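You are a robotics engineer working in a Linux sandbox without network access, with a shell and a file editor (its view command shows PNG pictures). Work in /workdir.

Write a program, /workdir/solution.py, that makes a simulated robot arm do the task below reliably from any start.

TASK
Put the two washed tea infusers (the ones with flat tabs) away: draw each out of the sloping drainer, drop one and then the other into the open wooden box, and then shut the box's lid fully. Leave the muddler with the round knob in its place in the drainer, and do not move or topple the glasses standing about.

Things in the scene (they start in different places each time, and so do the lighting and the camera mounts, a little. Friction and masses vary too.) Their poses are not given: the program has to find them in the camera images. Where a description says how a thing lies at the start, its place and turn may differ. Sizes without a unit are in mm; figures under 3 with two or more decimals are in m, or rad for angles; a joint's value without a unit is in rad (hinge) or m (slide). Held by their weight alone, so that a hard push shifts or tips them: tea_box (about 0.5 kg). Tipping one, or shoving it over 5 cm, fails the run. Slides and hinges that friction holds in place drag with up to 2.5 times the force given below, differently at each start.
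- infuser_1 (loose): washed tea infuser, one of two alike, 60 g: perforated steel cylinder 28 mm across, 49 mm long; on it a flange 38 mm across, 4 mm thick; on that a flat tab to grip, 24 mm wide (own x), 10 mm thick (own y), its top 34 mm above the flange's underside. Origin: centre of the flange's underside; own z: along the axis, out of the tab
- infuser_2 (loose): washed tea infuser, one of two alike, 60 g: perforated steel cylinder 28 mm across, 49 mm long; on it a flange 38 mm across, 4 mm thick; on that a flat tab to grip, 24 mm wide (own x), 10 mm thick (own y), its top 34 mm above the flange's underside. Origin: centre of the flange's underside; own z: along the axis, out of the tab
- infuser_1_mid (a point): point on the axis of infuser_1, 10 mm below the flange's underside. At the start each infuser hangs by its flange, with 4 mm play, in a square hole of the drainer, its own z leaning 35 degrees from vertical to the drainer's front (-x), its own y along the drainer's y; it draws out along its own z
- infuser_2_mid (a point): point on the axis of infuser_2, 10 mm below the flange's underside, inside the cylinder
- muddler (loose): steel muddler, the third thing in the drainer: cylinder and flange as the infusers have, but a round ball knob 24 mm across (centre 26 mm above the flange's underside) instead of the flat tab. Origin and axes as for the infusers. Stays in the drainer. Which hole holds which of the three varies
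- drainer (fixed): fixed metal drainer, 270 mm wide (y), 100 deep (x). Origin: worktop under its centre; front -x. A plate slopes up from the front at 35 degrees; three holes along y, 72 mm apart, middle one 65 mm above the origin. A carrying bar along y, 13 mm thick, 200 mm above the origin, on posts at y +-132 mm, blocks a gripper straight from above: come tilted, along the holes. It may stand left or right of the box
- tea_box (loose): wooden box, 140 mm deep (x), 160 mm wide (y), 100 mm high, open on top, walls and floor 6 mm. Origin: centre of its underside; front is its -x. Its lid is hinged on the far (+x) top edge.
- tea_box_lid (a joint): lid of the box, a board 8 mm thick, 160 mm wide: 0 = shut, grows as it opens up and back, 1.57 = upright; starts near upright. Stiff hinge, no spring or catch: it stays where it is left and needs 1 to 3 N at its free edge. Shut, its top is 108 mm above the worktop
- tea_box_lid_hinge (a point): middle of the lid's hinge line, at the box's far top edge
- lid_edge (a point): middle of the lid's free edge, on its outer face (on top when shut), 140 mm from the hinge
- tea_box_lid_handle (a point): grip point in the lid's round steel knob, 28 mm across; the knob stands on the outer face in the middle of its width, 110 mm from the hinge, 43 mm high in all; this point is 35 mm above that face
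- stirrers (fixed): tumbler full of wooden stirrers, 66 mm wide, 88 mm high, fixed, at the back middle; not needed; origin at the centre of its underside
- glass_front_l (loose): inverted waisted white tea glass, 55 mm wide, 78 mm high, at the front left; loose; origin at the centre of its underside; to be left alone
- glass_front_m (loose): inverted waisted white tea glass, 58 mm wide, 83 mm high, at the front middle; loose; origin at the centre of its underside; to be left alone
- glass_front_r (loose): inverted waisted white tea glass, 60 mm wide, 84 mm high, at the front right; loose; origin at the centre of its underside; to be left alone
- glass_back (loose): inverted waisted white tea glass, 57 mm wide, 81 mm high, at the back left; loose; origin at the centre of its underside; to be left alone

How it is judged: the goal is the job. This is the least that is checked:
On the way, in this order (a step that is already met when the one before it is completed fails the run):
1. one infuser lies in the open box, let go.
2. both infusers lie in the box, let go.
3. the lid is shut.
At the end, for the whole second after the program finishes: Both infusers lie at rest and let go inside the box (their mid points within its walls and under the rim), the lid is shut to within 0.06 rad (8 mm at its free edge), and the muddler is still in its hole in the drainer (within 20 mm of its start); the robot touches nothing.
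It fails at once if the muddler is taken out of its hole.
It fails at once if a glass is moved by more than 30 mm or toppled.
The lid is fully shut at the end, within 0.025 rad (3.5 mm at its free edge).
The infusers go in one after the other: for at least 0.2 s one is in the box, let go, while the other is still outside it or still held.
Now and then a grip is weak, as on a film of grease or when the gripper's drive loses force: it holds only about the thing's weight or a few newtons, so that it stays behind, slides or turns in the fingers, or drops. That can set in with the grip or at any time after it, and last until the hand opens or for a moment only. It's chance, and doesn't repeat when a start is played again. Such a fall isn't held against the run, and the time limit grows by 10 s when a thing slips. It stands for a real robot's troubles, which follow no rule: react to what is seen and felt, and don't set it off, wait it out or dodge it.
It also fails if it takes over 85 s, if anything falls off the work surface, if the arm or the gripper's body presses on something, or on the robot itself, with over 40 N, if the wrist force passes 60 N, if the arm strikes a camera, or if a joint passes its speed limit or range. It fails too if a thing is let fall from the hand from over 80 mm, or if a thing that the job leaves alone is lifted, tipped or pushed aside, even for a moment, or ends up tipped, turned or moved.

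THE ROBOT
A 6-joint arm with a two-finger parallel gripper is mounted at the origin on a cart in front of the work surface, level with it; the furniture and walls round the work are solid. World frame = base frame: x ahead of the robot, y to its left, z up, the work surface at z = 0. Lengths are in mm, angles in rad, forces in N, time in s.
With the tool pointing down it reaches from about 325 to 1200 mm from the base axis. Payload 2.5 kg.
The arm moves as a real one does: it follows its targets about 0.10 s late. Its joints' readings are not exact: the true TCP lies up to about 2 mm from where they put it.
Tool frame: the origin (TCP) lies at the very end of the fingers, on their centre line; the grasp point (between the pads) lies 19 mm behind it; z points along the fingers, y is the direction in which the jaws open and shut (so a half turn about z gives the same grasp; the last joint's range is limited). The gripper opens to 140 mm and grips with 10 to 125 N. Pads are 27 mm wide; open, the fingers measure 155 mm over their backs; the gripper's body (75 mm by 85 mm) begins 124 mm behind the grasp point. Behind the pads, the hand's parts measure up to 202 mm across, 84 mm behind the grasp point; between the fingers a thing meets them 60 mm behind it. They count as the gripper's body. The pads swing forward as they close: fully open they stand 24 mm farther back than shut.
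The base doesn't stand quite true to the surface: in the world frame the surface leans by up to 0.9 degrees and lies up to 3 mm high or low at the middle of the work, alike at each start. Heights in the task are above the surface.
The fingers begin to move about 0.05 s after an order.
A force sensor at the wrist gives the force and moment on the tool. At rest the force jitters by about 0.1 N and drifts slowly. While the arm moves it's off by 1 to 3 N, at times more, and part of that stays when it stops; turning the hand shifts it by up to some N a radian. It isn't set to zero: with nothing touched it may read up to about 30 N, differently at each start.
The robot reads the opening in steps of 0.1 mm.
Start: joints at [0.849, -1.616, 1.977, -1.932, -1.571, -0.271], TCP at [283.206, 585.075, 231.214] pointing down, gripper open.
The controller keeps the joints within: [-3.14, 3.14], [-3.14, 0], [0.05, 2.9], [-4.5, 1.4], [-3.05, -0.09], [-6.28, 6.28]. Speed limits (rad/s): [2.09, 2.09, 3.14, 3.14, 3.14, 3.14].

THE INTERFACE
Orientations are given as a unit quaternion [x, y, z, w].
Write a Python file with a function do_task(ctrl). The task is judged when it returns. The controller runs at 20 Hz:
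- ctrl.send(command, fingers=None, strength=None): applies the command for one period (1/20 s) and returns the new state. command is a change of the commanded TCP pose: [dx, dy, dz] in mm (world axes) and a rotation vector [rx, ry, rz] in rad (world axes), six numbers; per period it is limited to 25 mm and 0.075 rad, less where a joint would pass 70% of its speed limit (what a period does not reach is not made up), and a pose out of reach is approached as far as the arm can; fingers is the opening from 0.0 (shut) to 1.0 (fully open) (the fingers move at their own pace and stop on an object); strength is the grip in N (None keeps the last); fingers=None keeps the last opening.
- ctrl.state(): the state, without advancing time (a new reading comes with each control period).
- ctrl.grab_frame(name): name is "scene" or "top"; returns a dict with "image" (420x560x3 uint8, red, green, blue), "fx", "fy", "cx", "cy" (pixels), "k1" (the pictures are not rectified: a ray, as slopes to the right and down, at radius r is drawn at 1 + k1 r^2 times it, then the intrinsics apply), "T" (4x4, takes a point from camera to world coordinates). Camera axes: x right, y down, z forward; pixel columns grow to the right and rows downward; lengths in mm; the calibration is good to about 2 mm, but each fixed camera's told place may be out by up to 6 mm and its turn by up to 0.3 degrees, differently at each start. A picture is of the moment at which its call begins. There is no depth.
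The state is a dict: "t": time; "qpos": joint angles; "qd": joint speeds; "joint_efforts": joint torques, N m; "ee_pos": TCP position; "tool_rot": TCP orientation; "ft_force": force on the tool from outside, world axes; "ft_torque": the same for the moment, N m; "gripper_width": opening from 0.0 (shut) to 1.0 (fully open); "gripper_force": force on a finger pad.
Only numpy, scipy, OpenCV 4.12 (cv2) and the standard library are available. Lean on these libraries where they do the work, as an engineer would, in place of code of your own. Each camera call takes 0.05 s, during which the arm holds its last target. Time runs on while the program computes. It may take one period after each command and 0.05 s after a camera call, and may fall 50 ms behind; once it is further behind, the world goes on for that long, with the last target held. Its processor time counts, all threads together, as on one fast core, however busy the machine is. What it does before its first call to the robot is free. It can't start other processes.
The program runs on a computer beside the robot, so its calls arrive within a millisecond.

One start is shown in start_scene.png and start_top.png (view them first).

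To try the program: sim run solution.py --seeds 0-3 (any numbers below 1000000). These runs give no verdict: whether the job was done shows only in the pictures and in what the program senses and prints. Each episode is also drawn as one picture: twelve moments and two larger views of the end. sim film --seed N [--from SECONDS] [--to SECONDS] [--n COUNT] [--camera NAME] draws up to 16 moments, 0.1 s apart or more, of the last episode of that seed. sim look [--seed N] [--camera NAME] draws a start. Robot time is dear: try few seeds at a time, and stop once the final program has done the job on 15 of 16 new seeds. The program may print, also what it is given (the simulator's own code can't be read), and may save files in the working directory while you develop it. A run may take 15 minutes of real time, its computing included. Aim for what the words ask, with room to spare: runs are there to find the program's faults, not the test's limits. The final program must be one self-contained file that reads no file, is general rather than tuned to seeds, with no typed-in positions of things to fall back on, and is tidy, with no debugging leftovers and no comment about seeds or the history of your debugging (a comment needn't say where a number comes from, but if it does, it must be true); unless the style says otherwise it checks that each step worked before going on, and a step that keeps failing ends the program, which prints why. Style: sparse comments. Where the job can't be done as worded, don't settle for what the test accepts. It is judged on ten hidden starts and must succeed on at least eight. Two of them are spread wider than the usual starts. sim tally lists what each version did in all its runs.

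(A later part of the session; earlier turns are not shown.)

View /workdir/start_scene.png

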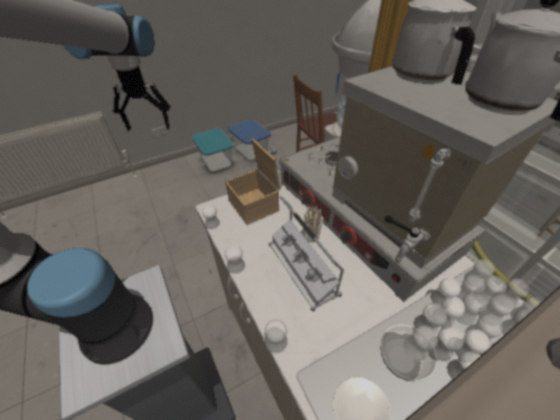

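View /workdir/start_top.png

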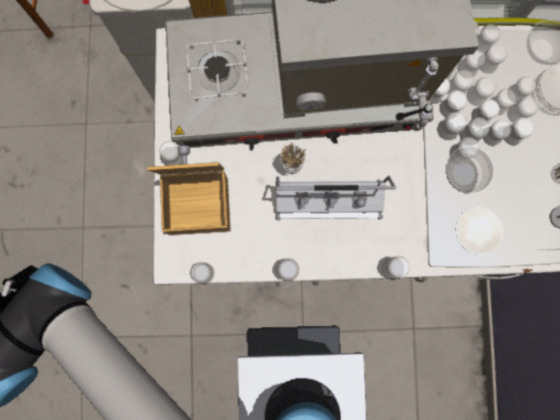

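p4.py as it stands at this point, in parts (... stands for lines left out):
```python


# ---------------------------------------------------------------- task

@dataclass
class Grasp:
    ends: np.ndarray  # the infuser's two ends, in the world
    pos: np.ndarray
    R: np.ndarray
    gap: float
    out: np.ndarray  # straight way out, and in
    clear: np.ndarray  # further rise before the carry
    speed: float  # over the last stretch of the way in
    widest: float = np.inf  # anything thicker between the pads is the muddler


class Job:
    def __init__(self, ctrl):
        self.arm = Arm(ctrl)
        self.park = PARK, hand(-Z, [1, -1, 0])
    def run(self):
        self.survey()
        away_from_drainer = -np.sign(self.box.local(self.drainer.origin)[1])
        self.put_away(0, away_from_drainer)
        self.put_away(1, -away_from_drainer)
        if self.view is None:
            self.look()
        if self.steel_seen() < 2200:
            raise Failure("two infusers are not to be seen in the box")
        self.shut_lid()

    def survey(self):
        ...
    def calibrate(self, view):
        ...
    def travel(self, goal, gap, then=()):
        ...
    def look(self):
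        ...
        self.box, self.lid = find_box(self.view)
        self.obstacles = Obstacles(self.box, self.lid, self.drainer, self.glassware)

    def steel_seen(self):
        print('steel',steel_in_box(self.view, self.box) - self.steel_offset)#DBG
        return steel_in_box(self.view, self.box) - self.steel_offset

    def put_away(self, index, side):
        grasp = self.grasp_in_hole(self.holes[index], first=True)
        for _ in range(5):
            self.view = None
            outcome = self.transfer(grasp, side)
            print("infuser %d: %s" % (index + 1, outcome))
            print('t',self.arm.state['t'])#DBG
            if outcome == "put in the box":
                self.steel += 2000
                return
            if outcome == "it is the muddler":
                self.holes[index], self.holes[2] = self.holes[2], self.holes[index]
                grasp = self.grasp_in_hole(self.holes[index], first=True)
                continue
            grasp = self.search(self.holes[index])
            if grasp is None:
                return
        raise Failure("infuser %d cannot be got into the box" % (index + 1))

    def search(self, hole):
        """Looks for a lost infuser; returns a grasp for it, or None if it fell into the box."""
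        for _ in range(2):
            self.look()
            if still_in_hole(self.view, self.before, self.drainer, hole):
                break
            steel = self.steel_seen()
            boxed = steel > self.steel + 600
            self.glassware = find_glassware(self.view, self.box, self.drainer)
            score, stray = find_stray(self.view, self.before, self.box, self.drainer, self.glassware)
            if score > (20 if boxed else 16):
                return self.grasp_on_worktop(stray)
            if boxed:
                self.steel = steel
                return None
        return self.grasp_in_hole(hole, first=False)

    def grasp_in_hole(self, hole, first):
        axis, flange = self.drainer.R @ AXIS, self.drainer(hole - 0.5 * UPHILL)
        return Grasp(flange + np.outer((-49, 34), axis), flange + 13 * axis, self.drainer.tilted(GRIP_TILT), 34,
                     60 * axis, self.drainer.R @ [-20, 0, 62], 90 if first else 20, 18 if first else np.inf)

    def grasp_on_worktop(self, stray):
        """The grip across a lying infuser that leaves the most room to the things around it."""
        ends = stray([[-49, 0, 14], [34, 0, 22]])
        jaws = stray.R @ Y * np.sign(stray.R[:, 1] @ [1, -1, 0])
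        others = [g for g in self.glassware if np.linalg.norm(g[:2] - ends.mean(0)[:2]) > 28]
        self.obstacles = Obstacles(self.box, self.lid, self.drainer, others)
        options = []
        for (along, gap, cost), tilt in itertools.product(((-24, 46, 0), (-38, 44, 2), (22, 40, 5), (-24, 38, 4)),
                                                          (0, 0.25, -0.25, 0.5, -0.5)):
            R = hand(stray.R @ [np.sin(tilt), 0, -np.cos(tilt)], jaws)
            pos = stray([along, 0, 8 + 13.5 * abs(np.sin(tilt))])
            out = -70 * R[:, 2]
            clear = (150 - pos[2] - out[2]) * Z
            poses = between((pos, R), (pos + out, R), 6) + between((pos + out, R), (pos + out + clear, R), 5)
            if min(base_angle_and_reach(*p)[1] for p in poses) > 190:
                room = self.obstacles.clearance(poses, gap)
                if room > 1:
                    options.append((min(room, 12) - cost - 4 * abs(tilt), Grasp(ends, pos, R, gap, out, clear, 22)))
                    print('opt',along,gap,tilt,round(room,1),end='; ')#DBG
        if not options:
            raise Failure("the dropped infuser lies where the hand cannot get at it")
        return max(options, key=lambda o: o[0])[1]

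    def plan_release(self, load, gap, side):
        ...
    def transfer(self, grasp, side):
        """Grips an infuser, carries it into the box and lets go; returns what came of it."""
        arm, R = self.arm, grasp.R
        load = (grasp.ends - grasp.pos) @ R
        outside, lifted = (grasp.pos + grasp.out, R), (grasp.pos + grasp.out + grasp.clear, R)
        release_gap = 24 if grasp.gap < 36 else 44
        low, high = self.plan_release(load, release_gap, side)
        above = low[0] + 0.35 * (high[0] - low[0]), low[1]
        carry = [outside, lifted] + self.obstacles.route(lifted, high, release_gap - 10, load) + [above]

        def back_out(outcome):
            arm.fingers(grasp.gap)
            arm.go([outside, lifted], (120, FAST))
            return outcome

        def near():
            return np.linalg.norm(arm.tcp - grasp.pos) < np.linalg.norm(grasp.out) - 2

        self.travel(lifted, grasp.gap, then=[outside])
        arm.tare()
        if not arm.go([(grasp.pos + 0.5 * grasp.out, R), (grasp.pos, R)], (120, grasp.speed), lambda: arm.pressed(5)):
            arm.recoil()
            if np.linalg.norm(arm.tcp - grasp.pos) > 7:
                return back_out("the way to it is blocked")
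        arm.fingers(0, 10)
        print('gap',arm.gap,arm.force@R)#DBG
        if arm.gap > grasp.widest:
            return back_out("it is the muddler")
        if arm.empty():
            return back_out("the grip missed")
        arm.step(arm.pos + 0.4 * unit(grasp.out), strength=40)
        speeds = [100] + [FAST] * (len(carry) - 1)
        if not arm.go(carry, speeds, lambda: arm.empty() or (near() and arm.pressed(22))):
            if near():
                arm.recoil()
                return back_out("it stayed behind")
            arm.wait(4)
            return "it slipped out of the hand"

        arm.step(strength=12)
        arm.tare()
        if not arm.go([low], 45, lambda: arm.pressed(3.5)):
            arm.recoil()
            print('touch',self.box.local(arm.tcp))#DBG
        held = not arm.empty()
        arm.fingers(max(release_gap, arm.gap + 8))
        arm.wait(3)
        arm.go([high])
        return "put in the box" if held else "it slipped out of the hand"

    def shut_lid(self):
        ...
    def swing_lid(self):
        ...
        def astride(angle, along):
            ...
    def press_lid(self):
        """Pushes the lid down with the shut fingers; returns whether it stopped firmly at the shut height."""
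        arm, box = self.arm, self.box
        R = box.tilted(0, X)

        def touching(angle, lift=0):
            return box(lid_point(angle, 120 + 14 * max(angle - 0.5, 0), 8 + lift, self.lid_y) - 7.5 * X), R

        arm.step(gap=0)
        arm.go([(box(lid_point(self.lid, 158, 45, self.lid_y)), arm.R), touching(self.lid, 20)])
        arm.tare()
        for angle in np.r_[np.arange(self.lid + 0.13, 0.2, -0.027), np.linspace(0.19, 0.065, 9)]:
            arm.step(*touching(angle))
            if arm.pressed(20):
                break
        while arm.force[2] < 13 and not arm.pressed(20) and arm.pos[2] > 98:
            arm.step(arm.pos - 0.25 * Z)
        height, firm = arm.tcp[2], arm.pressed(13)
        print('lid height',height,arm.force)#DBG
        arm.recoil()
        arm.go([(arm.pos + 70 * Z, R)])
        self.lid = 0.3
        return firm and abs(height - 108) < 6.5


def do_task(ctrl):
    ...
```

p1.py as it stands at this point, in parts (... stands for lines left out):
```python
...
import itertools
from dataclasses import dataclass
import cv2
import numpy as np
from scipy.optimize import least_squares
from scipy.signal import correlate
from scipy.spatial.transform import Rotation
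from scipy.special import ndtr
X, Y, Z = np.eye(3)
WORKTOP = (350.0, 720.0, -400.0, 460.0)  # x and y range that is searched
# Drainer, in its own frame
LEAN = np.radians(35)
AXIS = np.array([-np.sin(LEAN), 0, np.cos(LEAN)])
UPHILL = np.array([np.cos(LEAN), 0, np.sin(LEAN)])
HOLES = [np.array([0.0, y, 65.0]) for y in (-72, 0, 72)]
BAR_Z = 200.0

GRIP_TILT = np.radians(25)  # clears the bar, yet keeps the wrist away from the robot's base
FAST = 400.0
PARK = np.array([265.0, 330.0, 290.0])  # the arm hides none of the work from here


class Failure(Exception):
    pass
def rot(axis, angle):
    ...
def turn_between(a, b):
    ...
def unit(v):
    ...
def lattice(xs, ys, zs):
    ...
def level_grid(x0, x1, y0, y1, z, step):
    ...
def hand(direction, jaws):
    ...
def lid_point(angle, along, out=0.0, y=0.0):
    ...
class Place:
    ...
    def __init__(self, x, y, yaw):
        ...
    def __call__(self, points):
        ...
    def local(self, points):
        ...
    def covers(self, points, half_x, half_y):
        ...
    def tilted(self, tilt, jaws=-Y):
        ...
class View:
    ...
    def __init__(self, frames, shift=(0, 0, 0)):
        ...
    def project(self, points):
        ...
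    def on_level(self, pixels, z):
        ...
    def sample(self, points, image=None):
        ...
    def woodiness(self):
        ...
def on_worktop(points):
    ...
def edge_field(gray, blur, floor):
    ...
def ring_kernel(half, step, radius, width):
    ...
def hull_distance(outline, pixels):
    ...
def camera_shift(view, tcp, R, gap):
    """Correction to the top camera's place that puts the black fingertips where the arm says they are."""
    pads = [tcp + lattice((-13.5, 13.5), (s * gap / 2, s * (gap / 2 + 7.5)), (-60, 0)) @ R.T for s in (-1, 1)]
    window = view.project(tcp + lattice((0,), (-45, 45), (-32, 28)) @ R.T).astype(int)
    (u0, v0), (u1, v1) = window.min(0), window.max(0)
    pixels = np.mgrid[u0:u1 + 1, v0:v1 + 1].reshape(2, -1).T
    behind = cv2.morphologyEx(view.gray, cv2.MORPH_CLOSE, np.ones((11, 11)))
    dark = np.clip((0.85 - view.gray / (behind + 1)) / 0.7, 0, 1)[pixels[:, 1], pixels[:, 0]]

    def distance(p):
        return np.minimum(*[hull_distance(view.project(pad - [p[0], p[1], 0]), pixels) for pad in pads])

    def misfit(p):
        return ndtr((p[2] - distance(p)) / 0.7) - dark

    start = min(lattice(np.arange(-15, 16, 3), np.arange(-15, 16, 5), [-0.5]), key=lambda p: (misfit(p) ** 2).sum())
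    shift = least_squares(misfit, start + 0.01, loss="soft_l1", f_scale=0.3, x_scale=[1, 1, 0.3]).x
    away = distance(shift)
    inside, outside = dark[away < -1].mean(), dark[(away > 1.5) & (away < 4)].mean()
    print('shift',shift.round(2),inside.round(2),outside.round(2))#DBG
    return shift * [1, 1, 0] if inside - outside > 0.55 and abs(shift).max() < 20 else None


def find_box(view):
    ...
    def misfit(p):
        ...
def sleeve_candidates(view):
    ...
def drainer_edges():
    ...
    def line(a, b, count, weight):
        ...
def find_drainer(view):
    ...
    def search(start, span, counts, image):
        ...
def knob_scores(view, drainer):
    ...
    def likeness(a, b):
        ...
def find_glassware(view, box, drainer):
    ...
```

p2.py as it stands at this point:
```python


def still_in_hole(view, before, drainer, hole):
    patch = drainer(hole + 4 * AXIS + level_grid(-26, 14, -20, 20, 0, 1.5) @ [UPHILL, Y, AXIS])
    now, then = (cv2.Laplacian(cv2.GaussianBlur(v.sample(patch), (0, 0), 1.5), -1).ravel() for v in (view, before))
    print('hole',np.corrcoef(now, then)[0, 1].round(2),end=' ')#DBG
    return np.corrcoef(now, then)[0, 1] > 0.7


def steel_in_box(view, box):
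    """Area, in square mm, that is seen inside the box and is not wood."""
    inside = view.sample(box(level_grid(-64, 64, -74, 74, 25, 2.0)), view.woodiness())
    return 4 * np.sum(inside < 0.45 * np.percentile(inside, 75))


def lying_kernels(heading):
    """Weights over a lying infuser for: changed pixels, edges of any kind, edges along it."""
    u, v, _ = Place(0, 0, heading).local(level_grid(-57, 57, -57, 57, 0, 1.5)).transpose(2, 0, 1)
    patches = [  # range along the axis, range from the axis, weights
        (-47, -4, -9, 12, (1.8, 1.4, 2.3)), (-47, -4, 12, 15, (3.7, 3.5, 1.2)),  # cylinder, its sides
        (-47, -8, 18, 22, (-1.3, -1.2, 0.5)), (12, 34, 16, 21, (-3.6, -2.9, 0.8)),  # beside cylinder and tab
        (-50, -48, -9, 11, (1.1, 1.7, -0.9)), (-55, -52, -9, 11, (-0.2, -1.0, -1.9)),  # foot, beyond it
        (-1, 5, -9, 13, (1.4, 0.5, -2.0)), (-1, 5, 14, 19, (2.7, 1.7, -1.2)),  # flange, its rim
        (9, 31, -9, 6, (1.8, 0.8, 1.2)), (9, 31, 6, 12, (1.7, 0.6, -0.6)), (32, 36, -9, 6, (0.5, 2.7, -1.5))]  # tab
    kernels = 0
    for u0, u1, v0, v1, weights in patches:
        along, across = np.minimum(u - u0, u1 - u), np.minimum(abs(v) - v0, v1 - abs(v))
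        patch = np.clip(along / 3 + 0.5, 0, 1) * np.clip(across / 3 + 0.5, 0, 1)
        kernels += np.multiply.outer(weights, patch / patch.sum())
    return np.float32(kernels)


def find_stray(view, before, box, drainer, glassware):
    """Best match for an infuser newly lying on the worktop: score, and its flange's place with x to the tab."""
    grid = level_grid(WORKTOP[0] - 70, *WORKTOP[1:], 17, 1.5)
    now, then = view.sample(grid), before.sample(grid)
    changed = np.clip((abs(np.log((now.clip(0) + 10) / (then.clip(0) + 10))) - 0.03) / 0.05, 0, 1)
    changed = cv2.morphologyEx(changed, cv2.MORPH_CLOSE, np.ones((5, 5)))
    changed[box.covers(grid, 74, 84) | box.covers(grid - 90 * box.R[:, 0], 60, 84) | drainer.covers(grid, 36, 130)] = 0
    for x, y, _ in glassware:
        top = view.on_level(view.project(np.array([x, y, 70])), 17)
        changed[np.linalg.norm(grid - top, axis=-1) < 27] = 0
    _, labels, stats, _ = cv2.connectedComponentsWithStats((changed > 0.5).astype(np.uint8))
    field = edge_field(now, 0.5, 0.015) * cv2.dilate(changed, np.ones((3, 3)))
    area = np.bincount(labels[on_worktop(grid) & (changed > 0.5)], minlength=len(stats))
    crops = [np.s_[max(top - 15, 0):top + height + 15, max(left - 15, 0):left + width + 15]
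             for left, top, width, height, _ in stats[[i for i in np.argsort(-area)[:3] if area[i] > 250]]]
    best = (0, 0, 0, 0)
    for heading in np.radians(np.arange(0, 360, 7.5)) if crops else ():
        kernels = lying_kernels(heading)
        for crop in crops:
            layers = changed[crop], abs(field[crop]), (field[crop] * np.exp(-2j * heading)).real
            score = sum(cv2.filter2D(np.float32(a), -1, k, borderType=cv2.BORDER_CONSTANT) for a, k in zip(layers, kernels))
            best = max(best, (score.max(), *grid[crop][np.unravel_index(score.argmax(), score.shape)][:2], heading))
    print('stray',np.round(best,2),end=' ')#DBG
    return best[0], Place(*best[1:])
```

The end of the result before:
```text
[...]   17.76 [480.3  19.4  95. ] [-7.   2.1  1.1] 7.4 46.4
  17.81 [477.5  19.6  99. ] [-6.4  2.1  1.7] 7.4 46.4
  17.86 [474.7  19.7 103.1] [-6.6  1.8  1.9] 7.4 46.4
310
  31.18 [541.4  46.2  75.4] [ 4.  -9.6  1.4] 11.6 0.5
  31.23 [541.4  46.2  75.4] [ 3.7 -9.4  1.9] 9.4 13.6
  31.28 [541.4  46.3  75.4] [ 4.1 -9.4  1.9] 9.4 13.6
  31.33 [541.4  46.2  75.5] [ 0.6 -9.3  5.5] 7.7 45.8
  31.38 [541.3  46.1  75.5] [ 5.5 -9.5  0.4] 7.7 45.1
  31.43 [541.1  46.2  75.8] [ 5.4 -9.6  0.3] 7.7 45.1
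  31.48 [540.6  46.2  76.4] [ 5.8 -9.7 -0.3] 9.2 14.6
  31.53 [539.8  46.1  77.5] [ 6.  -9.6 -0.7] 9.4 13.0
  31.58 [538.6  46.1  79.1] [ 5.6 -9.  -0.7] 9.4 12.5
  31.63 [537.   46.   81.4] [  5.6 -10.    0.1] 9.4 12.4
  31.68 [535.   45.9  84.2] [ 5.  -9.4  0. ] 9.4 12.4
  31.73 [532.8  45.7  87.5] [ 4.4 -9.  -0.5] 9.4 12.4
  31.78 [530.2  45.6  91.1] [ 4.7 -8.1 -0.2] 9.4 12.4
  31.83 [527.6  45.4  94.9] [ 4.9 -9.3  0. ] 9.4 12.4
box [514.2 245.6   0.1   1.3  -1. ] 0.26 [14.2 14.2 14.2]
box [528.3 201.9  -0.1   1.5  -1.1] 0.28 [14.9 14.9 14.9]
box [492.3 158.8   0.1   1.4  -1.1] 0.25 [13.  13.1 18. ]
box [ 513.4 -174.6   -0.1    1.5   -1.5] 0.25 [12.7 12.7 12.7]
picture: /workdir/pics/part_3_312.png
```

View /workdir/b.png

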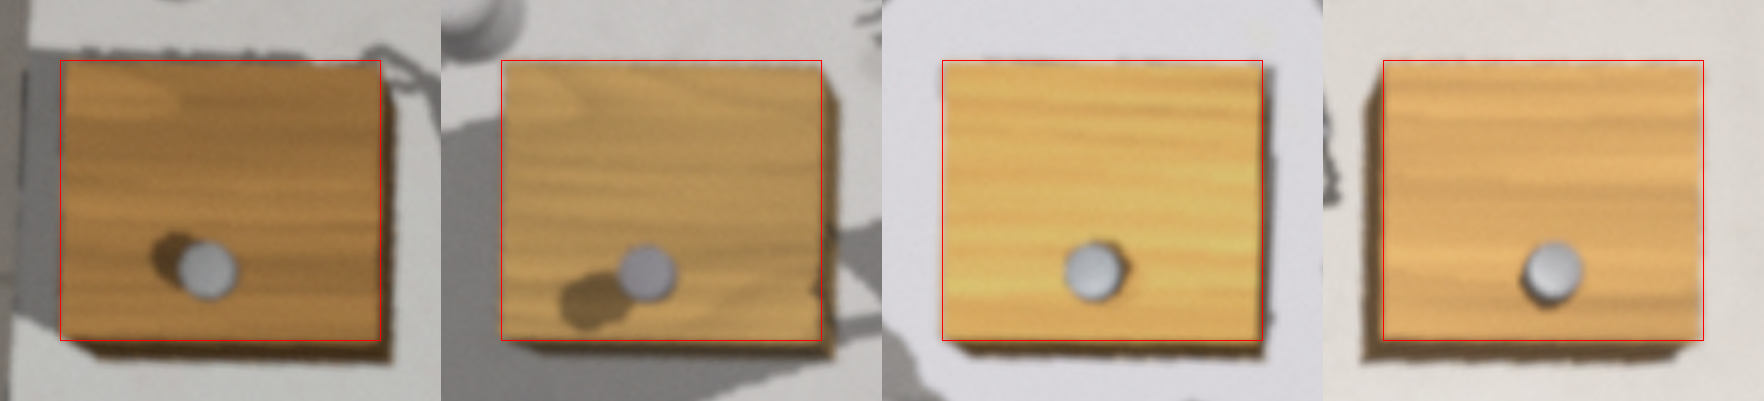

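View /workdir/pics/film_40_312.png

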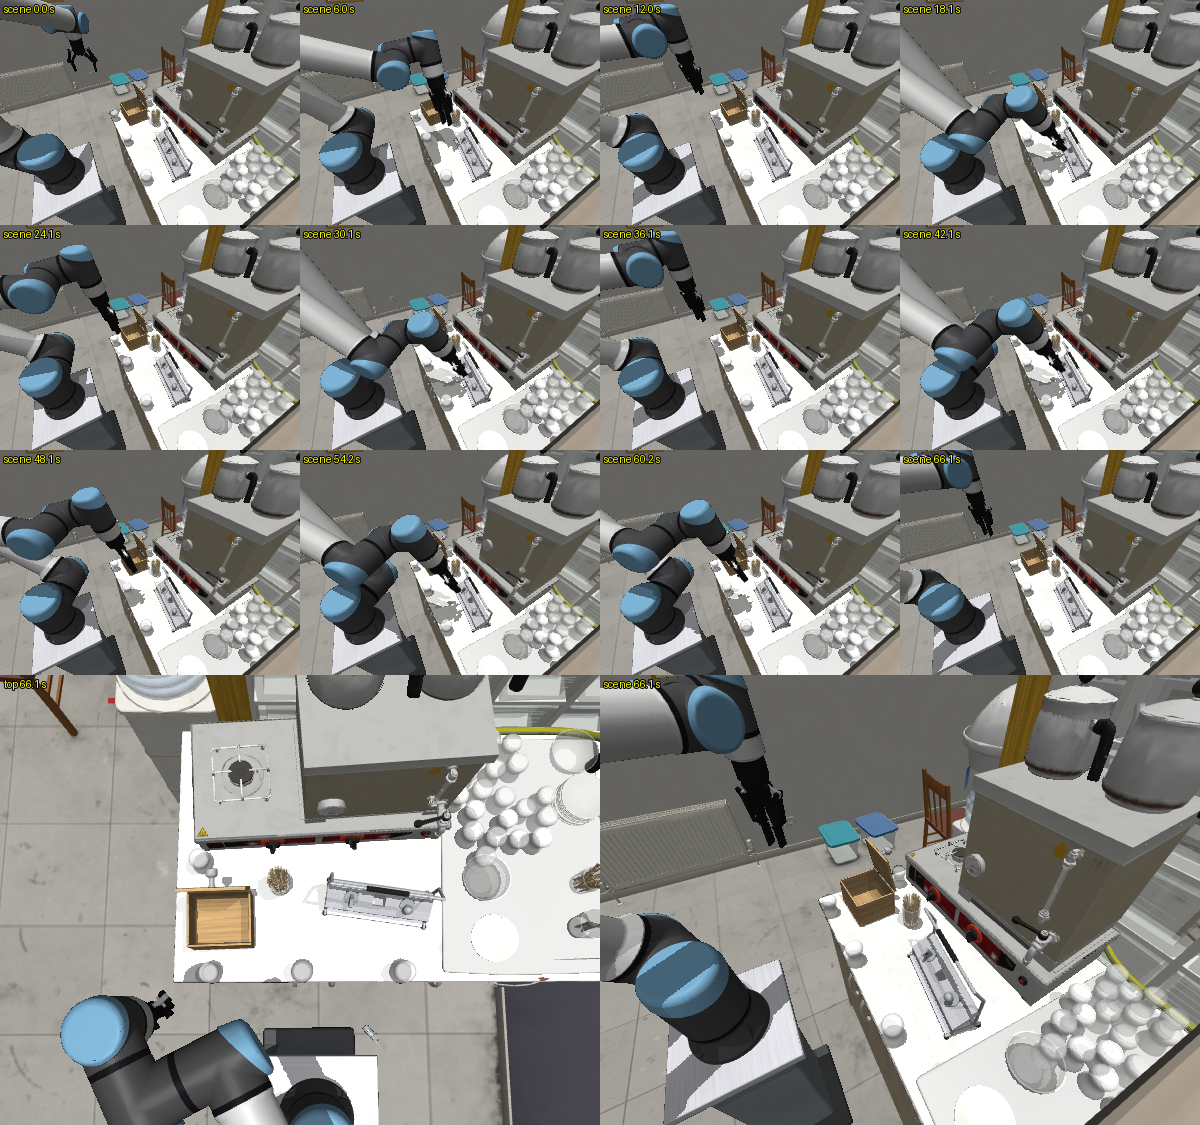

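```bash
cd /workdir; python3 - <<'E'
s=open('p4.py').read()
a=s.index("    def put_away");b=s.index("    def grasp_on_worktop")
s=s[:a]+'''    def put_away(self, index, side):
        grasp = self.grasp_in_hole(self.holes[index], first=True)
        for _ in range(6):
            self.view = None
            outcome = self.transfer(grasp, side)
            print("infuser %d: %s" % (index + 1, outcome))
            if outcome == PLACED:
                self.steel += INFUSER_AREA
                return
            if outcome == WRONG:
                self.holes[index], self.holes[2] = self.holes[2], self.holes[index]
                grasp = self.grasp_in_hole(self.holes[index], first=True)
            elif outcome == WEAK and grasp.in_hole:
                grasp = self.grasp_in_hole(self.holes[index], first=False)
            else:
                grasp = self.search(self.holes[index], hole_is_empty=grasp.in_hole and outcome == MISSED)
                if grasp is None:
                    return
        raise Failure("infuser %d cannot be got into the box" % (index + 1))

    def search(self, hole, hole_is_empty):
        """Looks for a lost infuser; returns a grasp for it, or None if it fell into the box."""
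        for _ in range(2):
            self.look()
            if still_in_hole(self.view, self.before, self.drainer, hole):
                return self.grasp_in_hole(hole, first=False)
            steel = self.steel_seen()
            boxed = steel > self.steel + 0.3 * INFUSER_AREA
            self.glassware = find_glassware(self.view, self.box, self.drainer)
            score, stray = find_stray(self.view, self.before, self.box, self.drainer, self.glassware)
            if score > (20 if boxed else 16):
                return self.grasp_on_worktop(stray)
            if boxed:
                self.steel = steel
                return None
        if hole_is_empty:
            raise Failure("the lost infuser is neither in its hole, nor in the box, nor on the worktop")
        return self.grasp_in_hole(hole, first=False)

    def grasp_in_hole(self, hole, first):
        axis, flange = self.drainer.R @ AXIS, self.drainer(hole - 0.5 * UPHILL)
        return Grasp(ends=flange + np.outer((-49, 34), axis), pos=flange + 13 * axis, R=self.drainer.tilted(GRIP_TILT),
                     gap=34, out=60 * axis, clear=self.drainer.R @ [-20, 0, 62], speed=90 if first else 25,
                     in_hole=True, widest=18 if first else np.inf)

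'''+s[b:]
s=s.replace("    widest: float","    in_hole: bool = False\n    widest: float")
s=s.replace("@dataclass",'''PLACED, WRONG, MISSED = "put in the box", "it is the muddler", "the grip missed"
BLOCKED, WEAK, SLIPPED = "the way is blocked", "the grip went weak", "it slipped out of the hand"


@dataclass''',1)
s=s.replace("self.steel_seen() < 2200","self.steel_seen() < 1.15 * INFUSER_AREA")
a=s.index("        def back_out");b=s.index("        arm.step(strength=12)")
s=s[:a]+'''        def drawn():
            return np.linalg.norm(arm.tcp - grasp.pos)

        def trouble():
            if drawn() < 32 and arm.state["gripper_force"] < 20:
                return WEAK
            if drawn() < 58 and arm.pressed(22):
                return BLOCKED
            return SLIPPED if arm.empty() else None

        def back_out(outcome):
            arm.fingers(grasp.gap)
            arm.go([outside, lifted], (120, FAST))
            return outcome

        self.travel(lifted, grasp.gap, then=[outside])
        arm.tare()
        if not arm.go([(grasp.pos + 0.5 * grasp.out, R), (grasp.pos, R)], (120, grasp.speed), lambda: arm.pressed(5)):
            arm.recoil()
            if drawn() > 7:
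                return back_out(BLOCKED)
        arm.fingers(0, 10)
        print('gap',arm.gap,arm.force@R)#DBG
        if arm.gap > grasp.widest:
            return back_out(WRONG)
        if arm.empty():
            return back_out(MISSED)
        arm.step(arm.pos + 0.4 * unit(grasp.out), strength=40)
        arm.step()
        if not arm.go(carry, [100] + [FAST] * (len(carry) - 1), trouble):
            outcome = trouble()
            if drawn() < 58:
                arm.recoil()
                return back_out(outcome)
            arm.wait(4)
            return outcome

'''+s[b:]
s=s.replace('return "put in the box" if held else "it slipped out of the hand"','return PLACED if held else SLIPPED')
s=s.replace("release_gap = 24 if grasp.gap < 36 else 44","release_gap = 24 if grasp.in_hole else 44")
s=s.replace('''        self.lid = 0.3
''','''        self.lid = 0.3  # a second try starts from just above the shut lid
''')
s=s.replace('''        if not arm.go([low], 45, lambda: arm.pressed(3.5)):''','''        if not arm.go([low], 45, lambda: arm.pressed(3.5)):''')
s=s.replace("        arm.step(strength=12)","        arm.step(strength=12)  # a light grip gives way if the infuser lands on something")
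open('p4.py','w').write(s)
s=open('p1.py').read()
s=s.replace("inside - outside > 0.55","inside - outside > 0.45").replace("GRIP_TILT =","INFUSER_AREA = 2000.0  # square mm, lying and seen from above\nGRIP_TILT =",1)
open('p1.py','w').write(s)
s=open('p2.py').read()
s=s.replace("labels[on_worktop(grid) &","labels[on_worktop(grid + 40 * X) &")
open('p2.py','w').write(s)
E
cat p1.py p2.py p3.py p4.py | grep -v '#DBG' > solution.py; awk 'length>120{print FILENAME":"FNR": "length}' solution.py; cat solution.py
```

```text
solution.py:177: 124
solution.py:361: 124
solution.py:401: 122
solution.py:435: 125
"""Puts the two tea infusers from the drainer into the wooden box and shuts its lid."""
import itertools
from dataclasses import dataclass

import cv2
import numpy as np
from scipy.optimize import least_squares
from scipy.signal import correlate
from scipy.spatial.transform import Rotation
from scipy.special import ndtr

X, Y, Z = np.eye(3)
WORKTOP = (350.0, 720.0, -400.0, 460.0)  # x and y range that is searched

# Drainer, in its own frame
LEAN = np.radians(35)
AXIS = np.array([-np.sin(LEAN), 0, np.cos(LEAN)])
UPHILL = np.array([np.cos(LEAN), 0, np.sin(LEAN)])
HOLES = [np.array([0.0, y, 65.0]) for y in (-72, 0, 72)]
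BAR_Z = 200.0

INFUSER_AREA = 2000.0  # square mm, lying and seen from above
GRIP_TILT = np.radians(25)  # clears the bar, yet keeps the wrist away from the robot's base
FAST = 400.0
PARK = np.array([265.0, 330.0, 290.0])  # the arm hides none of the work from here


class Failure(Exception):
    pass


# ---------------------------------------------------------------- geometry

def rot(axis, angle):
    return Rotation.from_rotvec(np.multiply(axis, angle)).as_matrix()


def turn_between(a, b):
    return Rotation.from_matrix(b @ a.T).as_rotvec()


def unit(v):
    return v / np.linalg.norm(v, axis=-1, keepdims=True)


def lattice(xs, ys, zs):
    return np.array(list(itertools.product(xs, ys, zs)), float)


def level_grid(x0, x1, y0, y1, z, step):
    x, y = np.meshgrid(np.arange(x0, x1 + 1e-6, step), np.arange(y0, y1 + 1e-6, step), indexing="ij")
    return np.stack([x, y, np.full_like(x, z)], -1)


def hand(direction, jaws):
    """Tool orientation with the fingers along `direction` and the jaws opening along `jaws`."""
    z = unit(np.asarray(direction, float))
    x = unit(np.cross(jaws, z))
    return np.column_stack([x, np.cross(z, x), z])


def lid_point(angle, along, out=0.0, y=0.0):
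    """Box coordinates of a point `along` the lid from its hinge and `out` from its inner face."""
    return np.array([70 - along * np.cos(angle) + out * np.sin(angle), y,
                     100 + along * np.sin(angle) + out * np.cos(angle)])


class Place:
    """A frame standing on the worktop; calling it takes local points to the world."""

    def __init__(self, x, y, yaw):
        self.origin, self.R = np.array([x, y, 0.0]), rot(Z, yaw)

    def __call__(self, points):
        return np.asarray(points, float) @ self.R.T + self.origin

    def local(self, points):
        return (np.asarray(points, float) - self.origin) @ self.R

    def covers(self, points, half_x, half_y):
        return (abs(self.local(points)[..., :2]) < [half_x, half_y]).all(-1)

    def tilted(self, tilt, jaws=-Y):
        return self.R @ hand([np.sin(tilt), 0, -np.cos(tilt)], jaws)


# ---------------------------------------------------------------- vision

class View:
    """The mean of several frames from one camera, whose place is corrected by `shift`."""

    def __init__(self, frames, shift=(0, 0, 0)):
        f = frames[0]
        self.rgb = np.mean([g["image"] for g in frames], axis=0, dtype=np.float32)
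        self.gray = self.rgb.mean(axis=2)
        self.focal, self.centre = np.array([f["fx"], f["fy"]]), np.array([f["cx"], f["cy"]])
        self.k1, self.R, self.eye = f["k1"], f["T"][:3, :3], f["T"][:3, 3] + shift

    def project(self, points):
        c = (points - self.eye) @ self.R
        s = c[..., :2] / c[..., 2:]
        return s * (1 + self.k1 * (s ** 2).sum(-1, keepdims=True)) * self.focal + self.centre

    def on_level(self, pixels, z):
        s = drawn = (pixels - self.centre) / self.focal
        for _ in range(6):
            s = drawn / (1 + self.k1 * (s ** 2).sum(-1, keepdims=True))
        ray = np.concatenate([s, np.ones_like(s[..., :1])], -1) @ self.R.T
        return self.eye + ray * (z - self.eye[2]) / ray[..., 2:]

    def sample(self, points, image=None):
        uv = self.project(points).astype(np.float32)
        image = self.gray if image is None else image
        return cv2.remap(image, uv[..., 0], uv[..., 1], cv2.INTER_CUBIC, borderMode=cv2.BORDER_REPLICATE)

    def woodiness(self):
        white = np.median(self.sample(level_grid(*WORKTOP, 0, 10), self.rgb), axis=(0, 1))
        r, _, b = (self.rgb / white).transpose(2, 0, 1)
        return (r - b) / (r + b + 0.05)


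def on_worktop(points):
    x, y = points[..., 0], points[..., 1]
    return (x > WORKTOP[0]) & (x < WORKTOP[1]) & (y > WORKTOP[2]) & (y < WORKTOP[3])


def edge_field(gray, blur, floor):
    """Edge normals as complex numbers of doubled angle, their size saturating at 1."""
    shade = np.log(gray.clip(0) + 10)
    down, right = np.gradient(cv2.GaussianBlur(shade, (0, 0), blur) if blur else shade)
    g = right + 1j * down
    return g ** 2 / (abs(g) ** 2 + floor ** 2)


def ring_kernel(half, step, radius, width):
    u, v, _ = level_grid(-half, half, -half, half, 0, step).transpose(2, 0, 1)
    weight = np.exp(-((np.hypot(u, v) - radius) / width) ** 2)
    return weight / weight.sum() * np.exp(2j * np.arctan2(u, v))


def hull_distance(outline, pixels):
    """Signed distance of pixels from the convex hull of `outline`, positive outside."""
    hull = outline[cv2.convexHull(outline.astype(np.float32), returnPoints=False)[:, 0]]
    edge = unit(np.roll(hull, -1, axis=0) - hull)
    normal = np.stack([edge[:, 1], -edge[:, 0]], -1)
    return (pixels @ normal.T - (hull * normal).sum(-1)).max(axis=1)


def camera_shift(view, tcp, R, gap):
    """Correction to the top camera's place that puts the black fingertips where the arm says they are."""
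    pads = [tcp + lattice((-13.5, 13.5), (s * gap / 2, s * (gap / 2 + 7.5)), (-60, 0)) @ R.T for s in (-1, 1)]
    window = view.project(tcp + lattice((0,), (-45, 45), (-32, 28)) @ R.T).astype(int)
    (u0, v0), (u1, v1) = window.min(0), window.max(0)
    pixels = np.mgrid[u0:u1 + 1, v0:v1 + 1].reshape(2, -1).T
    behind = cv2.morphologyEx(view.gray, cv2.MORPH_CLOSE, np.ones((11, 11)))
    dark = np.clip((0.85 - view.gray / (behind + 1)) / 0.7, 0, 1)[pixels[:, 1], pixels[:, 0]]

    def distance(p):
        return np.minimum(*[hull_distance(view.project(pad - [p[0], p[1], 0]), pixels) for pad in pads])

    def misfit(p):
        return ndtr((p[2] - distance(p)) / 0.7) - dark

    start = min(lattice(np.arange(-15, 16, 3), np.arange(-15, 16, 5), [-0.5]), key=lambda p: (misfit(p) ** 2).sum())
    shift = least_squares(misfit, start + 0.01, loss="soft_l1", f_scale=0.3, x_scale=[1, 1, 0.3]).x
    away = distance(shift)
    inside, outside = dark[away < -1].mean(), dark[(away > 1.5) & (away < 4)].mean()
    return shift * [1, 1, 0] if inside - outside > 0.45 and abs(shift).max() < 20 else None


def find_box(view):
    """Fits the wooden outline; returns the box's place and the lid's angle."""
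    mask = cv2.morphologyEx((view.woodiness() > 0.16).astype(np.uint8), cv2.MORPH_CLOSE, np.ones((3, 3)))
    solid = np.zeros_like(mask)
    contours = cv2.findContours(mask, cv2.RETR_EXTERNAL, cv2.CHAIN_APPROX_NONE)[0]
    cv2.drawContours(solid, contours, -1, 1, cv2.FILLED)
    _, labels, stats, centres = cv2.connectedComponentsWithStats(cv2.morphologyEx(solid, cv2.MORPH_OPEN, np.ones((11, 11))))
    centres = view.on_level(centres, 80)
    area = stats[:, cv2.CC_STAT_AREA] * on_worktop(centres)
    area[0] = 0
    best = area.argmax()
    if area[best] < 800:
        raise Failure("the box is not in sight")
    blob = solid & cv2.dilate((labels == best).astype(np.uint8), np.ones((31, 31)))
    pixels = max(cv2.findContours(blob, cv2.RETR_EXTERNAL, cv2.CHAIN_APPROX_NONE)[0], key=len)[:, 0]
    body = lattice((-70, 70), (-80, 80), (0, 100))

    def misfit(p):
        box = Place(*p[:3])
        lid = [lid_point(p[3], *c) for c in lattice((0, 140), (0, 8), (-80, 80))]
        return np.minimum(*[hull_distance(view.project(box(part)), pixels) for part in (body, lid)]) - p[4]

    fits = [least_squares(misfit, [centres[best, 0] - 8, centres[best, 1], yaw, lid, -1], loss="cauchy", f_scale=0.7,
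                          x_scale=[2, 2, 0.03, 0.02, 1], max_nfev=25)
            for yaw, lid in ((-0.15, 1.35), (0.15, 1.5), (0.0, 1.65))]
    fit = min(fits, key=lambda f: f.cost)
    if np.median(abs(fit.fun)) > 1.0:
        raise Failure("the wooden outline does not fit the box")
    return Place(*fit.x[:3]), (fit.x[3] + 1) % (2 * np.pi) - 1


def sleeve_candidates(view):
    """Places (x, y, yaw) that look like the black sleeve on the drainer's carrying bar."""
    cells = level_grid(-240, 240, -460, 460, BAR_Z, 3.0)
    tint = abs(view.woodiness())
    peaks = []
    for yaw in np.arange(-0.48, 0.49, 0.08):
        grid = Place(np.mean(WORKTOP[:2]), np.mean(WORKTOP[2:]), yaw)(cells)
        shade = np.log(view.sample(grid).clip(0) + 15)
        flank, stub, half = (cv2.blur(shade, size) for size in ((31, 7), (5, 3), (15, 3)))
        around = np.minimum.reduce([np.roll(flank, 7, 0), np.roll(flank, -7, 0),
                                    np.roll(stub, 20, 1), np.roll(stub, -20, 1)])
        score = around - np.maximum(np.roll(half, 8, 1), np.roll(half, -8, 1))
        score[view.sample(grid, tint) > 0.2] = 0
        peak = (score == cv2.dilate(score, np.ones((9, 15)))) & (score > 0.1)
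        peak &= on_worktop(grid) & on_worktop(grid + 70 * X)
        peaks += [(s, *p[:2], yaw) for s, p in zip(score[peak], grid[peak])]
    chosen = []
    for _, x, y, yaw in sorted(peaks, reverse=True):
        if all(np.hypot(x - c[0], y - c[1]) > 25 for c in chosen):
            chosen.append((x, y, yaw))
    return chosen[:12]


def drainer_edges():
    """Points on the edges of bar, sleeve, plate and flanges, with their tangents and weights."""
    parts = []

    def line(a, b, count, weight):
        parts.append((np.linspace(a, b, count), np.tile(unit(b - a), (count, 1)), np.full(count, weight / count)))

    bar, plate = BAR_Z * Z, HOLES[1]
    for side in (-1, 1):
        line(bar + [6 * side, -44, 0], bar + [6 * side, 44, 0], 10, 1.0)
        line(bar + [-3, 49 * side, 0], bar + [3, 49 * side, 0], 3, 1.0)
        for x in (-3.5, 3.5):
            line(bar + [x, 56 * side, 0], bar + [x, 128 * side, 0], 8, 0.4)
        line(plate + 42 * side * UPHILL - 120 * Y, plate + 42 * side * UPHILL + 120 * Y, 18, 1.0)
        line(plate + 132 * side * Y - 35 * UPHILL, plate + 132 * side * Y + 15 * UPHILL, 8, 1.0)
    turn = np.linspace(-2.3, 2.3, 16)[:, None]
    for hole in HOLES:
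        parts.append((hole + 2 * AXIS + 19 * (np.cos(turn) * UPHILL + np.sin(turn) * Y),
                      np.cos(turn) * Y - np.sin(turn) * UPHILL, np.full(16, 1.5 / 16)))
    points, tangents, weights = map(np.concatenate, zip(*parts))
    return points, tangents, weights / weights.sum()


def find_drainer(view):
    points, tangents, weights = drainer_edges()
    field = edge_field(view.gray, 0, 0.03)
    field = np.dstack([field.real, field.imag]).astype(np.float32)

    def search(start, span, counts, image):
        dx, dy, dyaw = (np.linspace(-s, s, n) for s, n in zip(span, counts))
        shifts = lattice(dx, dy, [0])
        best = (-np.inf,)
        for yaw in start[2] + dyaw:
            place = Place(*start[:2], yaw)
            along = (view.project(place(points + tangents)) - view.project(place(points))) @ [1, 1j]
            seen = view.sample(place(points + shifts[:, None]), image) @ [1, 1j]
            score = -(seen * np.conj(along / abs(along)) ** 2).real @ weights
            best = max(best, (score.max(), *place(shifts[score.argmax()])[:2], yaw))
        return best

    coarse, fine = (cv2.GaussianBlur(field, (0, 0), blur) for blur in (0.8, 0.6))
    fits = [search(c, (6, 42, 0.15), (5, 29, 11), coarse) for c in sleeve_candidates(view)]
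    if not fits or max(fits)[0] < 0.25:
        raise Failure("the drainer is not in sight")
    return Place(*search(max(fits)[1:], (3, 3, 0.025), (13, 13, 11), fine)[1:])


def knob_scores(view, drainer):
    """Per hole, high where the edges curve round a ball while the other two holes look alike."""
    fields = []
    for hole in HOLES:
        centre = drainer(hole + 26 * AXIS)
        sight = unit(centre - view.eye)
        down = unit(np.cross(sight, drainer.R @ Y))
        patch = centre + level_grid(-20, 20, -20, 20, 0, 1.0) @ [down, np.cross(down, sight), sight]
        fields.append(edge_field(view.sample(patch), 0.8, 0.012))
    tab = np.zeros((33, 33))
    tab[4:-4, 10:-10] = 1
    ball = ring_kernel(16, 1, 11, 2) + 0.5 * ring_kernel(16, 1, 7, 2.5) - 0.7 * tab / tab.sum()

    def likeness(a, b):
        core = np.s_[7:-7, 11:-11]
        overlap = correlate(a[4:-4, 8:-8], b[core], "valid").real.max()
        return overlap / (np.linalg.norm(a[core]) * np.linalg.norm(b[core]))

    return np.array([correlate(fields[i], ball, "valid").real.max()
                     + 0.6 * (likeness(fields[i - 1], fields[i - 2]) + likeness(fields[i - 2], fields[i - 1]))
                     for i in range(3)])


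def find_glassware(view, box, drainer):
    """(x, y, height) of the glasses and the tumbler, each seen as a ring at its foot and one at its top."""
    score = 0
    for z, radii in ((0, (28, 32)), (80, (21, 25, 30))):
        grid = level_grid(WORKTOP[0] - 50, *WORKTOP[1:], z, 2.5)
        field = edge_field(view.sample(grid), 0.6, 0.01)
        score += np.max([correlate(field, ring_kernel(40, 2.5, r, 2.5), "same").real for r in radii], axis=0) / 2
    gray, woody = view.sample(grid), cv2.blur(view.sample(grid, view.woodiness()), (13, 13)) > 0.06
    shadow = ~woody & (cv2.blur(gray, (7, 7)) < 0.75 * cv2.dilate(cv2.blur(gray, (5, 5)), np.ones((35, 35))))
    score[shadow] *= 0.6
    score[box.covers(grid, 90, 100) | drainer.covers(grid, 65, 150) | ~on_worktop(grid + 10 * X)] = 0
    peak = (score == cv2.dilate(score, np.ones((31, 31)))) & (score > 0.3)
    grid[..., 2] = np.where(woody, 160, 88)
    ranks = np.argsort(-score[peak])
    return grid[peak][[i for n, i in enumerate(ranks) if n < 5 or score[peak][i] > 0.5]]


def still_in_hole(view, before, drainer, hole):
    patch = drainer(hole + 4 * AXIS + level_grid(-26, 14, -20, 20, 0, 1.5) @ [UPHILL, Y, AXIS])
    now, then = (cv2.Laplacian(cv2.GaussianBlur(v.sample(patch), (0, 0), 1.5), -1).ravel() for v in (view, before))
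    return np.corrcoef(now, then)[0, 1] > 0.7


def steel_in_box(view, box):
    """Area, in square mm, that is seen inside the box and is not wood."""
    inside = view.sample(box(level_grid(-64, 64, -74, 74, 25, 2.0)), view.woodiness())
    return 4 * np.sum(inside < 0.45 * np.percentile(inside, 75))


def lying_kernels(heading):
    """Weights over a lying infuser for: changed pixels, edges of any kind, edges along it."""
    u, v, _ = Place(0, 0, heading).local(level_grid(-57, 57, -57, 57, 0, 1.5)).transpose(2, 0, 1)
    patches = [  # range along the axis, range from the axis, weights
        (-47, -4, -9, 12, (1.8, 1.4, 2.3)), (-47, -4, 12, 15, (3.7, 3.5, 1.2)),  # cylinder, its sides
        (-47, -8, 18, 22, (-1.3, -1.2, 0.5)), (12, 34, 16, 21, (-3.6, -2.9, 0.8)),  # beside cylinder and tab
< truncated lines 334-526 >
...       time = max(np.pi / 2 * max(length / pace, np.linalg.norm(turn) / 1.25, swing / 1.25),
                           np.sqrt(length / 350))
                begin = end - 0.35 * min(time, last)
                strokes.append((begin, time, shift, turn))
                end, last = begin + time, time
        origin, R0 = self.pos, self.R
        for t in np.arange(0.05, end + 0.05, 0.05):
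            pos, R = origin, R0
            for begin, time, shift, turn in strokes:
                s = (1 - np.cos(np.pi * np.clip((t - begin) / time, 0, 1))) / 2
                pos, R = pos + s * shift, rot(turn, s) @ R
            self.step(pos, R)
            if stop and stop():
                return False
        return True

    def go(self, way, speed=FAST, stop=None):
        """Like glide, but waits until the arm has arrived."""
        pos, R = way[-1]
        for _ in range(3):
            if not self.glide(way, speed, stop):
                return False
            for _ in range(8):
                self.step()
                if stop and stop():
                    return False
                if np.linalg.norm(self.tcp - pos) < 0.6 and np.linalg.norm(turn_between(self.attitude, R)) < 0.004:
                    return True
            self.pos, self.R, way, speed = self.tcp, self.attitude, way[-1:], np.min(speed)
        raise Failure("the arm does not reach %s" % np.round(pos))

    def frames(self):
        return [self.ctrl.grab_frame("top") for _ in range(3)]


# ---------------------------------------------------------------- task

PLACED, WRONG, MISSED = "put in the box", "it is the muddler", "the grip missed"
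BLOCKED, WEAK, SLIPPED = "the way is blocked", "the grip went weak", "it slipped out of the hand"


@dataclass
class Grasp:
    ends: np.ndarray  # the infuser's two ends, in the world
    pos: np.ndarray
    R: np.ndarray
    gap: float
    out: np.ndarray  # straight way out, and in
    clear: np.ndarray  # further rise before the carry
    speed: float  # over the last stretch of the way in
    in_hole: bool = False
    widest: float = np.inf  # anything thicker between the pads is the muddler


class Job:
    def __init__(self, ctrl):
        self.arm = Arm(ctrl)
        self.park = PARK, hand(-Z, [1, -1, 0])

    def run(self):
        self.survey()
        away_from_drainer = -np.sign(self.box.local(self.drainer.origin)[1])
        self.put_away(0, away_from_drainer)
        self.put_away(1, -away_from_drainer)
        if self.view is None:
            self.look()
        if self.steel_seen() < 1.15 * INFUSER_AREA:
            raise Failure("two infusers are not to be seen in the box")
        self.shut_lid()

    def survey(self):
        arm = self.arm
        arm.step(gap=32)
        first = arm.frames()
        arm.go([(np.r_[arm.pos[:2], PARK[2]], arm.R), self.park])
        parked = arm.frames()
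        self.shift = self.calibrate(View(parked))
        view, self.before, self.view = View(first, self.shift), View(parked, self.shift), None
        self.box, self.lid = find_box(view)
        self.drainer = find_drainer(view)
        self.glassware = find_glassware(view, self.box, self.drainer)
        self.obstacles = Obstacles(self.box, self.lid, self.drainer, self.glassware)
        scores = knob_scores(view, self.drainer) + knob_scores(self.before, self.drainer)
        self.holes = [HOLES[i] for i in np.argsort(scores)]  # the muddler's comes last
        self.steel_offset, self.steel = steel_in_box(self.before, self.box), 0

    def calibrate(self, view):
        """Shows the fingertips to the top camera against a bright part of the worktop."""
        arm = self.arm
        spots = level_grid(420, 480, -60, 220, PARK[2], 20).reshape(-1, 3)
        merit = view.sample(spots[None], cv2.erode(view.gray, np.ones((21, 21))))[0] + 0.05 * spots[:, 1]
        for _ in range(3):
            spot = spots[merit.argmax()]
            arm.go([(spot, hand([0, -1, -0.5], X))])
            shift = camera_shift(View(arm.frames()), arm.tcp, arm.attitude, arm.gap)
            if shift is not None:
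                return shift
            merit[np.linalg.norm(spots - spot, axis=1) < 70] = -np.inf
        raise Failure("the fingertips cannot be made out in the top camera")

    def travel(self, goal, gap, then=()):
        self.arm.step(gap=gap)
        self.arm.go(self.obstacles.route((self.arm.pos, self.arm.R), goal, gap) + list(then))

    def look(self):
        self.travel(self.park, 32)
        self.arm.wait(2)
        self.view = View(self.arm.frames(), self.shift)
        self.box, self.lid = find_box(self.view)
        self.obstacles = Obstacles(self.box, self.lid, self.drainer, self.glassware)

    def steel_seen(self):
        return steel_in_box(self.view, self.box) - self.steel_offset

    def put_away(self, index, side):
        grasp = self.grasp_in_hole(self.holes[index], first=True)
        for _ in range(6):
            self.view = None
            outcome = self.transfer(grasp, side)
            print("infuser %d: %s" % (index + 1, outcome))
            if outcome == PLACED:
                self.steel += INFUSER_AREA
                return
            if outcome == WRONG:
                self.holes[index], self.holes[2] = self.holes[2], self.holes[index]
                grasp = self.grasp_in_hole(self.holes[index], first=True)
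            elif outcome == WEAK and grasp.in_hole:
                grasp = self.grasp_in_hole(self.holes[index], first=False)
            else:
                grasp = self.search(self.holes[index], hole_is_empty=grasp.in_hole and outcome == MISSED)
                if grasp is None:
                    return
        raise Failure("infuser %d cannot be got into the box" % (index + 1))

    def search(self, hole, hole_is_empty):
        """Looks for a lost infuser; returns a grasp for it, or None if it fell into the box."""
        for _ in range(2):
            self.look()
            if still_in_hole(self.view, self.before, self.drainer, hole):
                return self.grasp_in_hole(hole, first=False)
            steel = self.steel_seen()
            boxed = steel > self.steel + 0.3 * INFUSER_AREA
            self.glassware = find_glassware(self.view, self.box, self.drainer)
            score, stray = find_stray(self.view, self.before, self.box, self.drainer, self.glassware)
            if score > (20 if boxed else 16):
                return self.grasp_on_worktop(stray)
            if boxed:
                self.steel = steel
                return None
        if hole_is_empty:
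            raise Failure("the lost infuser is neither in its hole, nor in the box, nor on the worktop")
        return self.grasp_in_hole(hole, first=False)

    def grasp_in_hole(self, hole, first):
        axis, flange = self.drainer.R @ AXIS, self.drainer(hole - 0.5 * UPHILL)
        return Grasp(ends=flange + np.outer((-49, 34), axis), pos=flange + 13 * axis, R=self.drainer.tilted(GRIP_TILT),
                     gap=34, out=60 * axis, clear=self.drainer.R @ [-20, 0, 62], speed=90 if first else 25,
                     in_hole=True, widest=18 if first else np.inf)

    def grasp_on_worktop(self, stray):
        """The grip across a lying infuser that leaves the most room to the things around it."""
        ends = stray([[-49, 0, 14], [34, 0, 22]])
        jaws = stray.R @ Y * np.sign(stray.R[:, 1] @ [1, -1, 0])
        others = [g for g in self.glassware if np.linalg.norm(g[:2] - ends.mean(0)[:2]) > 28]
        self.obstacles = Obstacles(self.box, self.lid, self.drainer, others)
        options = []
        for (along, gap, cost), tilt in itertools.product(((-24, 46, 0), (-38, 44, 2), (22, 40, 5), (-24, 38, 4)),
                                                          (0, 0.25, -0.25, 0.5, -0.5)):
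            R = hand(stray.R @ [np.sin(tilt), 0, -np.cos(tilt)], jaws)
            pos = stray([along, 0, 8 + 13.5 * abs(np.sin(tilt))])
            out = -70 * R[:, 2]
            clear = (150 - pos[2] - out[2]) * Z
            poses = between((pos, R), (pos + out, R), 6) + between((pos + out, R), (pos + out + clear, R), 5)
            if min(base_angle_and_reach(*p)[1] for p in poses) > 190:
                room = self.obstacles.clearance(poses, gap)
                if room > 1:
                    options.append((min(room, 12) - cost - 4 * abs(tilt), Grasp(ends, pos, R, gap, out, clear, 22)))
        if not options:
            raise Failure("the dropped infuser lies where the hand cannot get at it")
        return max(options, key=lambda o: o[0])[1]

    def plan_release(self, load, gap, side):
        """Poses just above the box's floor and above its rim that leave room for hand and infuser."""
        box, options = self.box, []
        for y, height, tilt, x in itertools.product((28, 18, 0), (30, 52), (GRIP_TILT, 0.2, 0.0, 0.6), (6, -8)):
            R = box.tilted(tilt)
            ends = load @ R.T
            pos = box([x, side * y, 0]) - ends.mean(0)
            pos[2] = height - ends[:, 2].min()
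            low, high = (pos, R), (pos + box.R @ [-8, 0, 135 - height], R)
            if pos[2] > 20 and min(base_angle_and_reach(*p)[1] for p in (low, high)) > 190:
                options.append((self.obstacles.clearance(between(low, high, 6), gap, load), low, high))
                if options[-1][0] > 11:
                    break
        room, low, high = max(options, key=lambda o: o[0], default=(0, None, None))
        if room < 3:
            raise Failure("there is no room to lower the infuser into the box")
        return low, high

    def transfer(self, grasp, side):
        """Grips an infuser, carries it into the box and lets go; returns what came of it."""
        arm, R = self.arm, grasp.R
        load = (grasp.ends - grasp.pos) @ R
        outside, lifted = (grasp.pos + grasp.out, R), (grasp.pos + grasp.out + grasp.clear, R)
        release_gap = 24 if grasp.in_hole else 44
        low, high = self.plan_release(load, release_gap, side)
        above = low[0] + 0.35 * (high[0] - low[0]), low[1]
        carry = [outside, lifted] + self.obstacles.route(lifted, high, release_gap - 10, load) + [above]

        def drawn():
            return np.linalg.norm(arm.tcp - grasp.pos)

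        def trouble():
            if drawn() < 32 and arm.state["gripper_force"] < 20:
                return WEAK
            if drawn() < 58 and arm.pressed(22):
                return BLOCKED
            return SLIPPED if arm.empty() else None

        def back_out(outcome):
            arm.fingers(grasp.gap)
            arm.go([outside, lifted], (120, FAST))
            return outcome

        self.travel(lifted, grasp.gap, then=[outside])
        arm.tare()
        if not arm.go([(grasp.pos + 0.5 * grasp.out, R), (grasp.pos, R)], (120, grasp.speed), lambda: arm.pressed(5)):
            arm.recoil()
            if drawn() > 7:
                return back_out(BLOCKED)
        arm.fingers(0, 10)
        if arm.gap > grasp.widest:
            return back_out(WRONG)
        if arm.empty():
            return back_out(MISSED)
        arm.step(arm.pos + 0.4 * unit(grasp.out), strength=40)
        arm.step()
        if not arm.go(carry, [100] + [FAST] * (len(carry) - 1), trouble):
            outcome = trouble()
            if drawn() < 58:
                arm.recoil()
                return back_out(outcome)
            arm.wait(4)
            return outcome

        arm.step(strength=12)  # a light grip gives way if the infuser lands on something
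        arm.tare()
        if not arm.go([low], 45, lambda: arm.pressed(3.5)):
            arm.recoil()
        held = not arm.empty()
        arm.fingers(max(release_gap, arm.gap + 8))
        arm.wait(3)
        arm.go([high])
        return PLACED if held else SLIPPED

    def shut_lid(self):
        for _ in range(4):
            if not self.swing_lid():
                self.look()
            elif self.lid < 1.12:
                break
        else:
            raise Failure("the lid cannot be swung down")
        if not any(self.press_lid() for _ in range(2)):
            raise Failure("the lid does not come to rest on the box")

    def swing_lid(self):
        """Pinches the lid beside its knob and swings it half down; returns False if the pinch missed.

        The hand leans towards the hinge meanwhile, so that the hinge's drag cannot tip or slide the box.
        """
        arm, box = self.arm, self.box

        def astride(angle, along):
            jaws = [np.sin(angle), 0, np.cos(angle)]
            return box(lid_point(angle, along, 4, self.lid_y)), box.tilted(np.pi / 2 - angle, jaws)

        for final, self.lid_y in itertools.product((0.95, 1.1), (39, -39)):
            if base_angle_and_reach(*astride(final, 175))[1] > 200:
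                break
        along = 123.0
        self.travel(astride(self.lid, 172), 42)
        arm.tare()
        caught = arm.go([astride(self.lid, along)], 80, lambda: arm.pressed(5))
        if caught:
            arm.fingers(0, 10)
            caught = 3 < arm.gap < 14
        else:
            arm.recoil()
        rate = 0.0
        for _ in range(100 if caught else 0):
            lean = -arm.force @ arm.R[:, 2]
            along = min(along - np.clip(0.035 * (12 - lean), -0.6, 0.45), 132)
            rate = min(rate + 0.003, 0.017) if lean > 5 else max(rate - 0.003, 0)
            self.lid -= rate
            arm.step(*astride(self.lid, along))
            if self.lid < final or along < 106 or arm.pressed(35):
                break
        arm.wait(2)
        arm.fingers(30 if caught else 42)
        arm.go([astride(self.lid, 160)])
        self.obstacles = Obstacles(box, self.lid, self.drainer, self.glassware)
        return caught

    def press_lid(self):
        """Pushes the lid down with the shut fingers; returns whether it stopped firmly at the shut height."""
        arm, box = self.arm, self.box
        R = box.tilted(0, X)

        def touching(angle, lift=0):
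            return box(lid_point(angle, 120 + 14 * max(angle - 0.5, 0), 8 + lift, self.lid_y) - 7.5 * X), R

        arm.step(gap=0)
        arm.go([(box(lid_point(self.lid, 158, 45, self.lid_y)), arm.R), touching(self.lid, 20)])
        arm.tare()
        for angle in np.r_[np.arange(self.lid + 0.13, 0.2, -0.027), np.linspace(0.19, 0.065, 9)]:
            arm.step(*touching(angle))
            if arm.pressed(20):
                break
        while arm.force[2] < 13 and not arm.pressed(20) and arm.pos[2] > 98:
            arm.step(arm.pos - 0.25 * Z)
        height, firm = arm.tcp[2], arm.pressed(13)
        arm.recoil()
        arm.go([(arm.pos + 70 * Z, R)])
        self.lid = 0.3  # a second try starts from just above the shut lid
        return firm and abs(height - 108) < 6.5


def do_task(ctrl):
    try:
        Job(ctrl).run()
        print("both infusers are in the box and the lid is shut")
    except Failure as reason:
        print("stopped:", reason)
```

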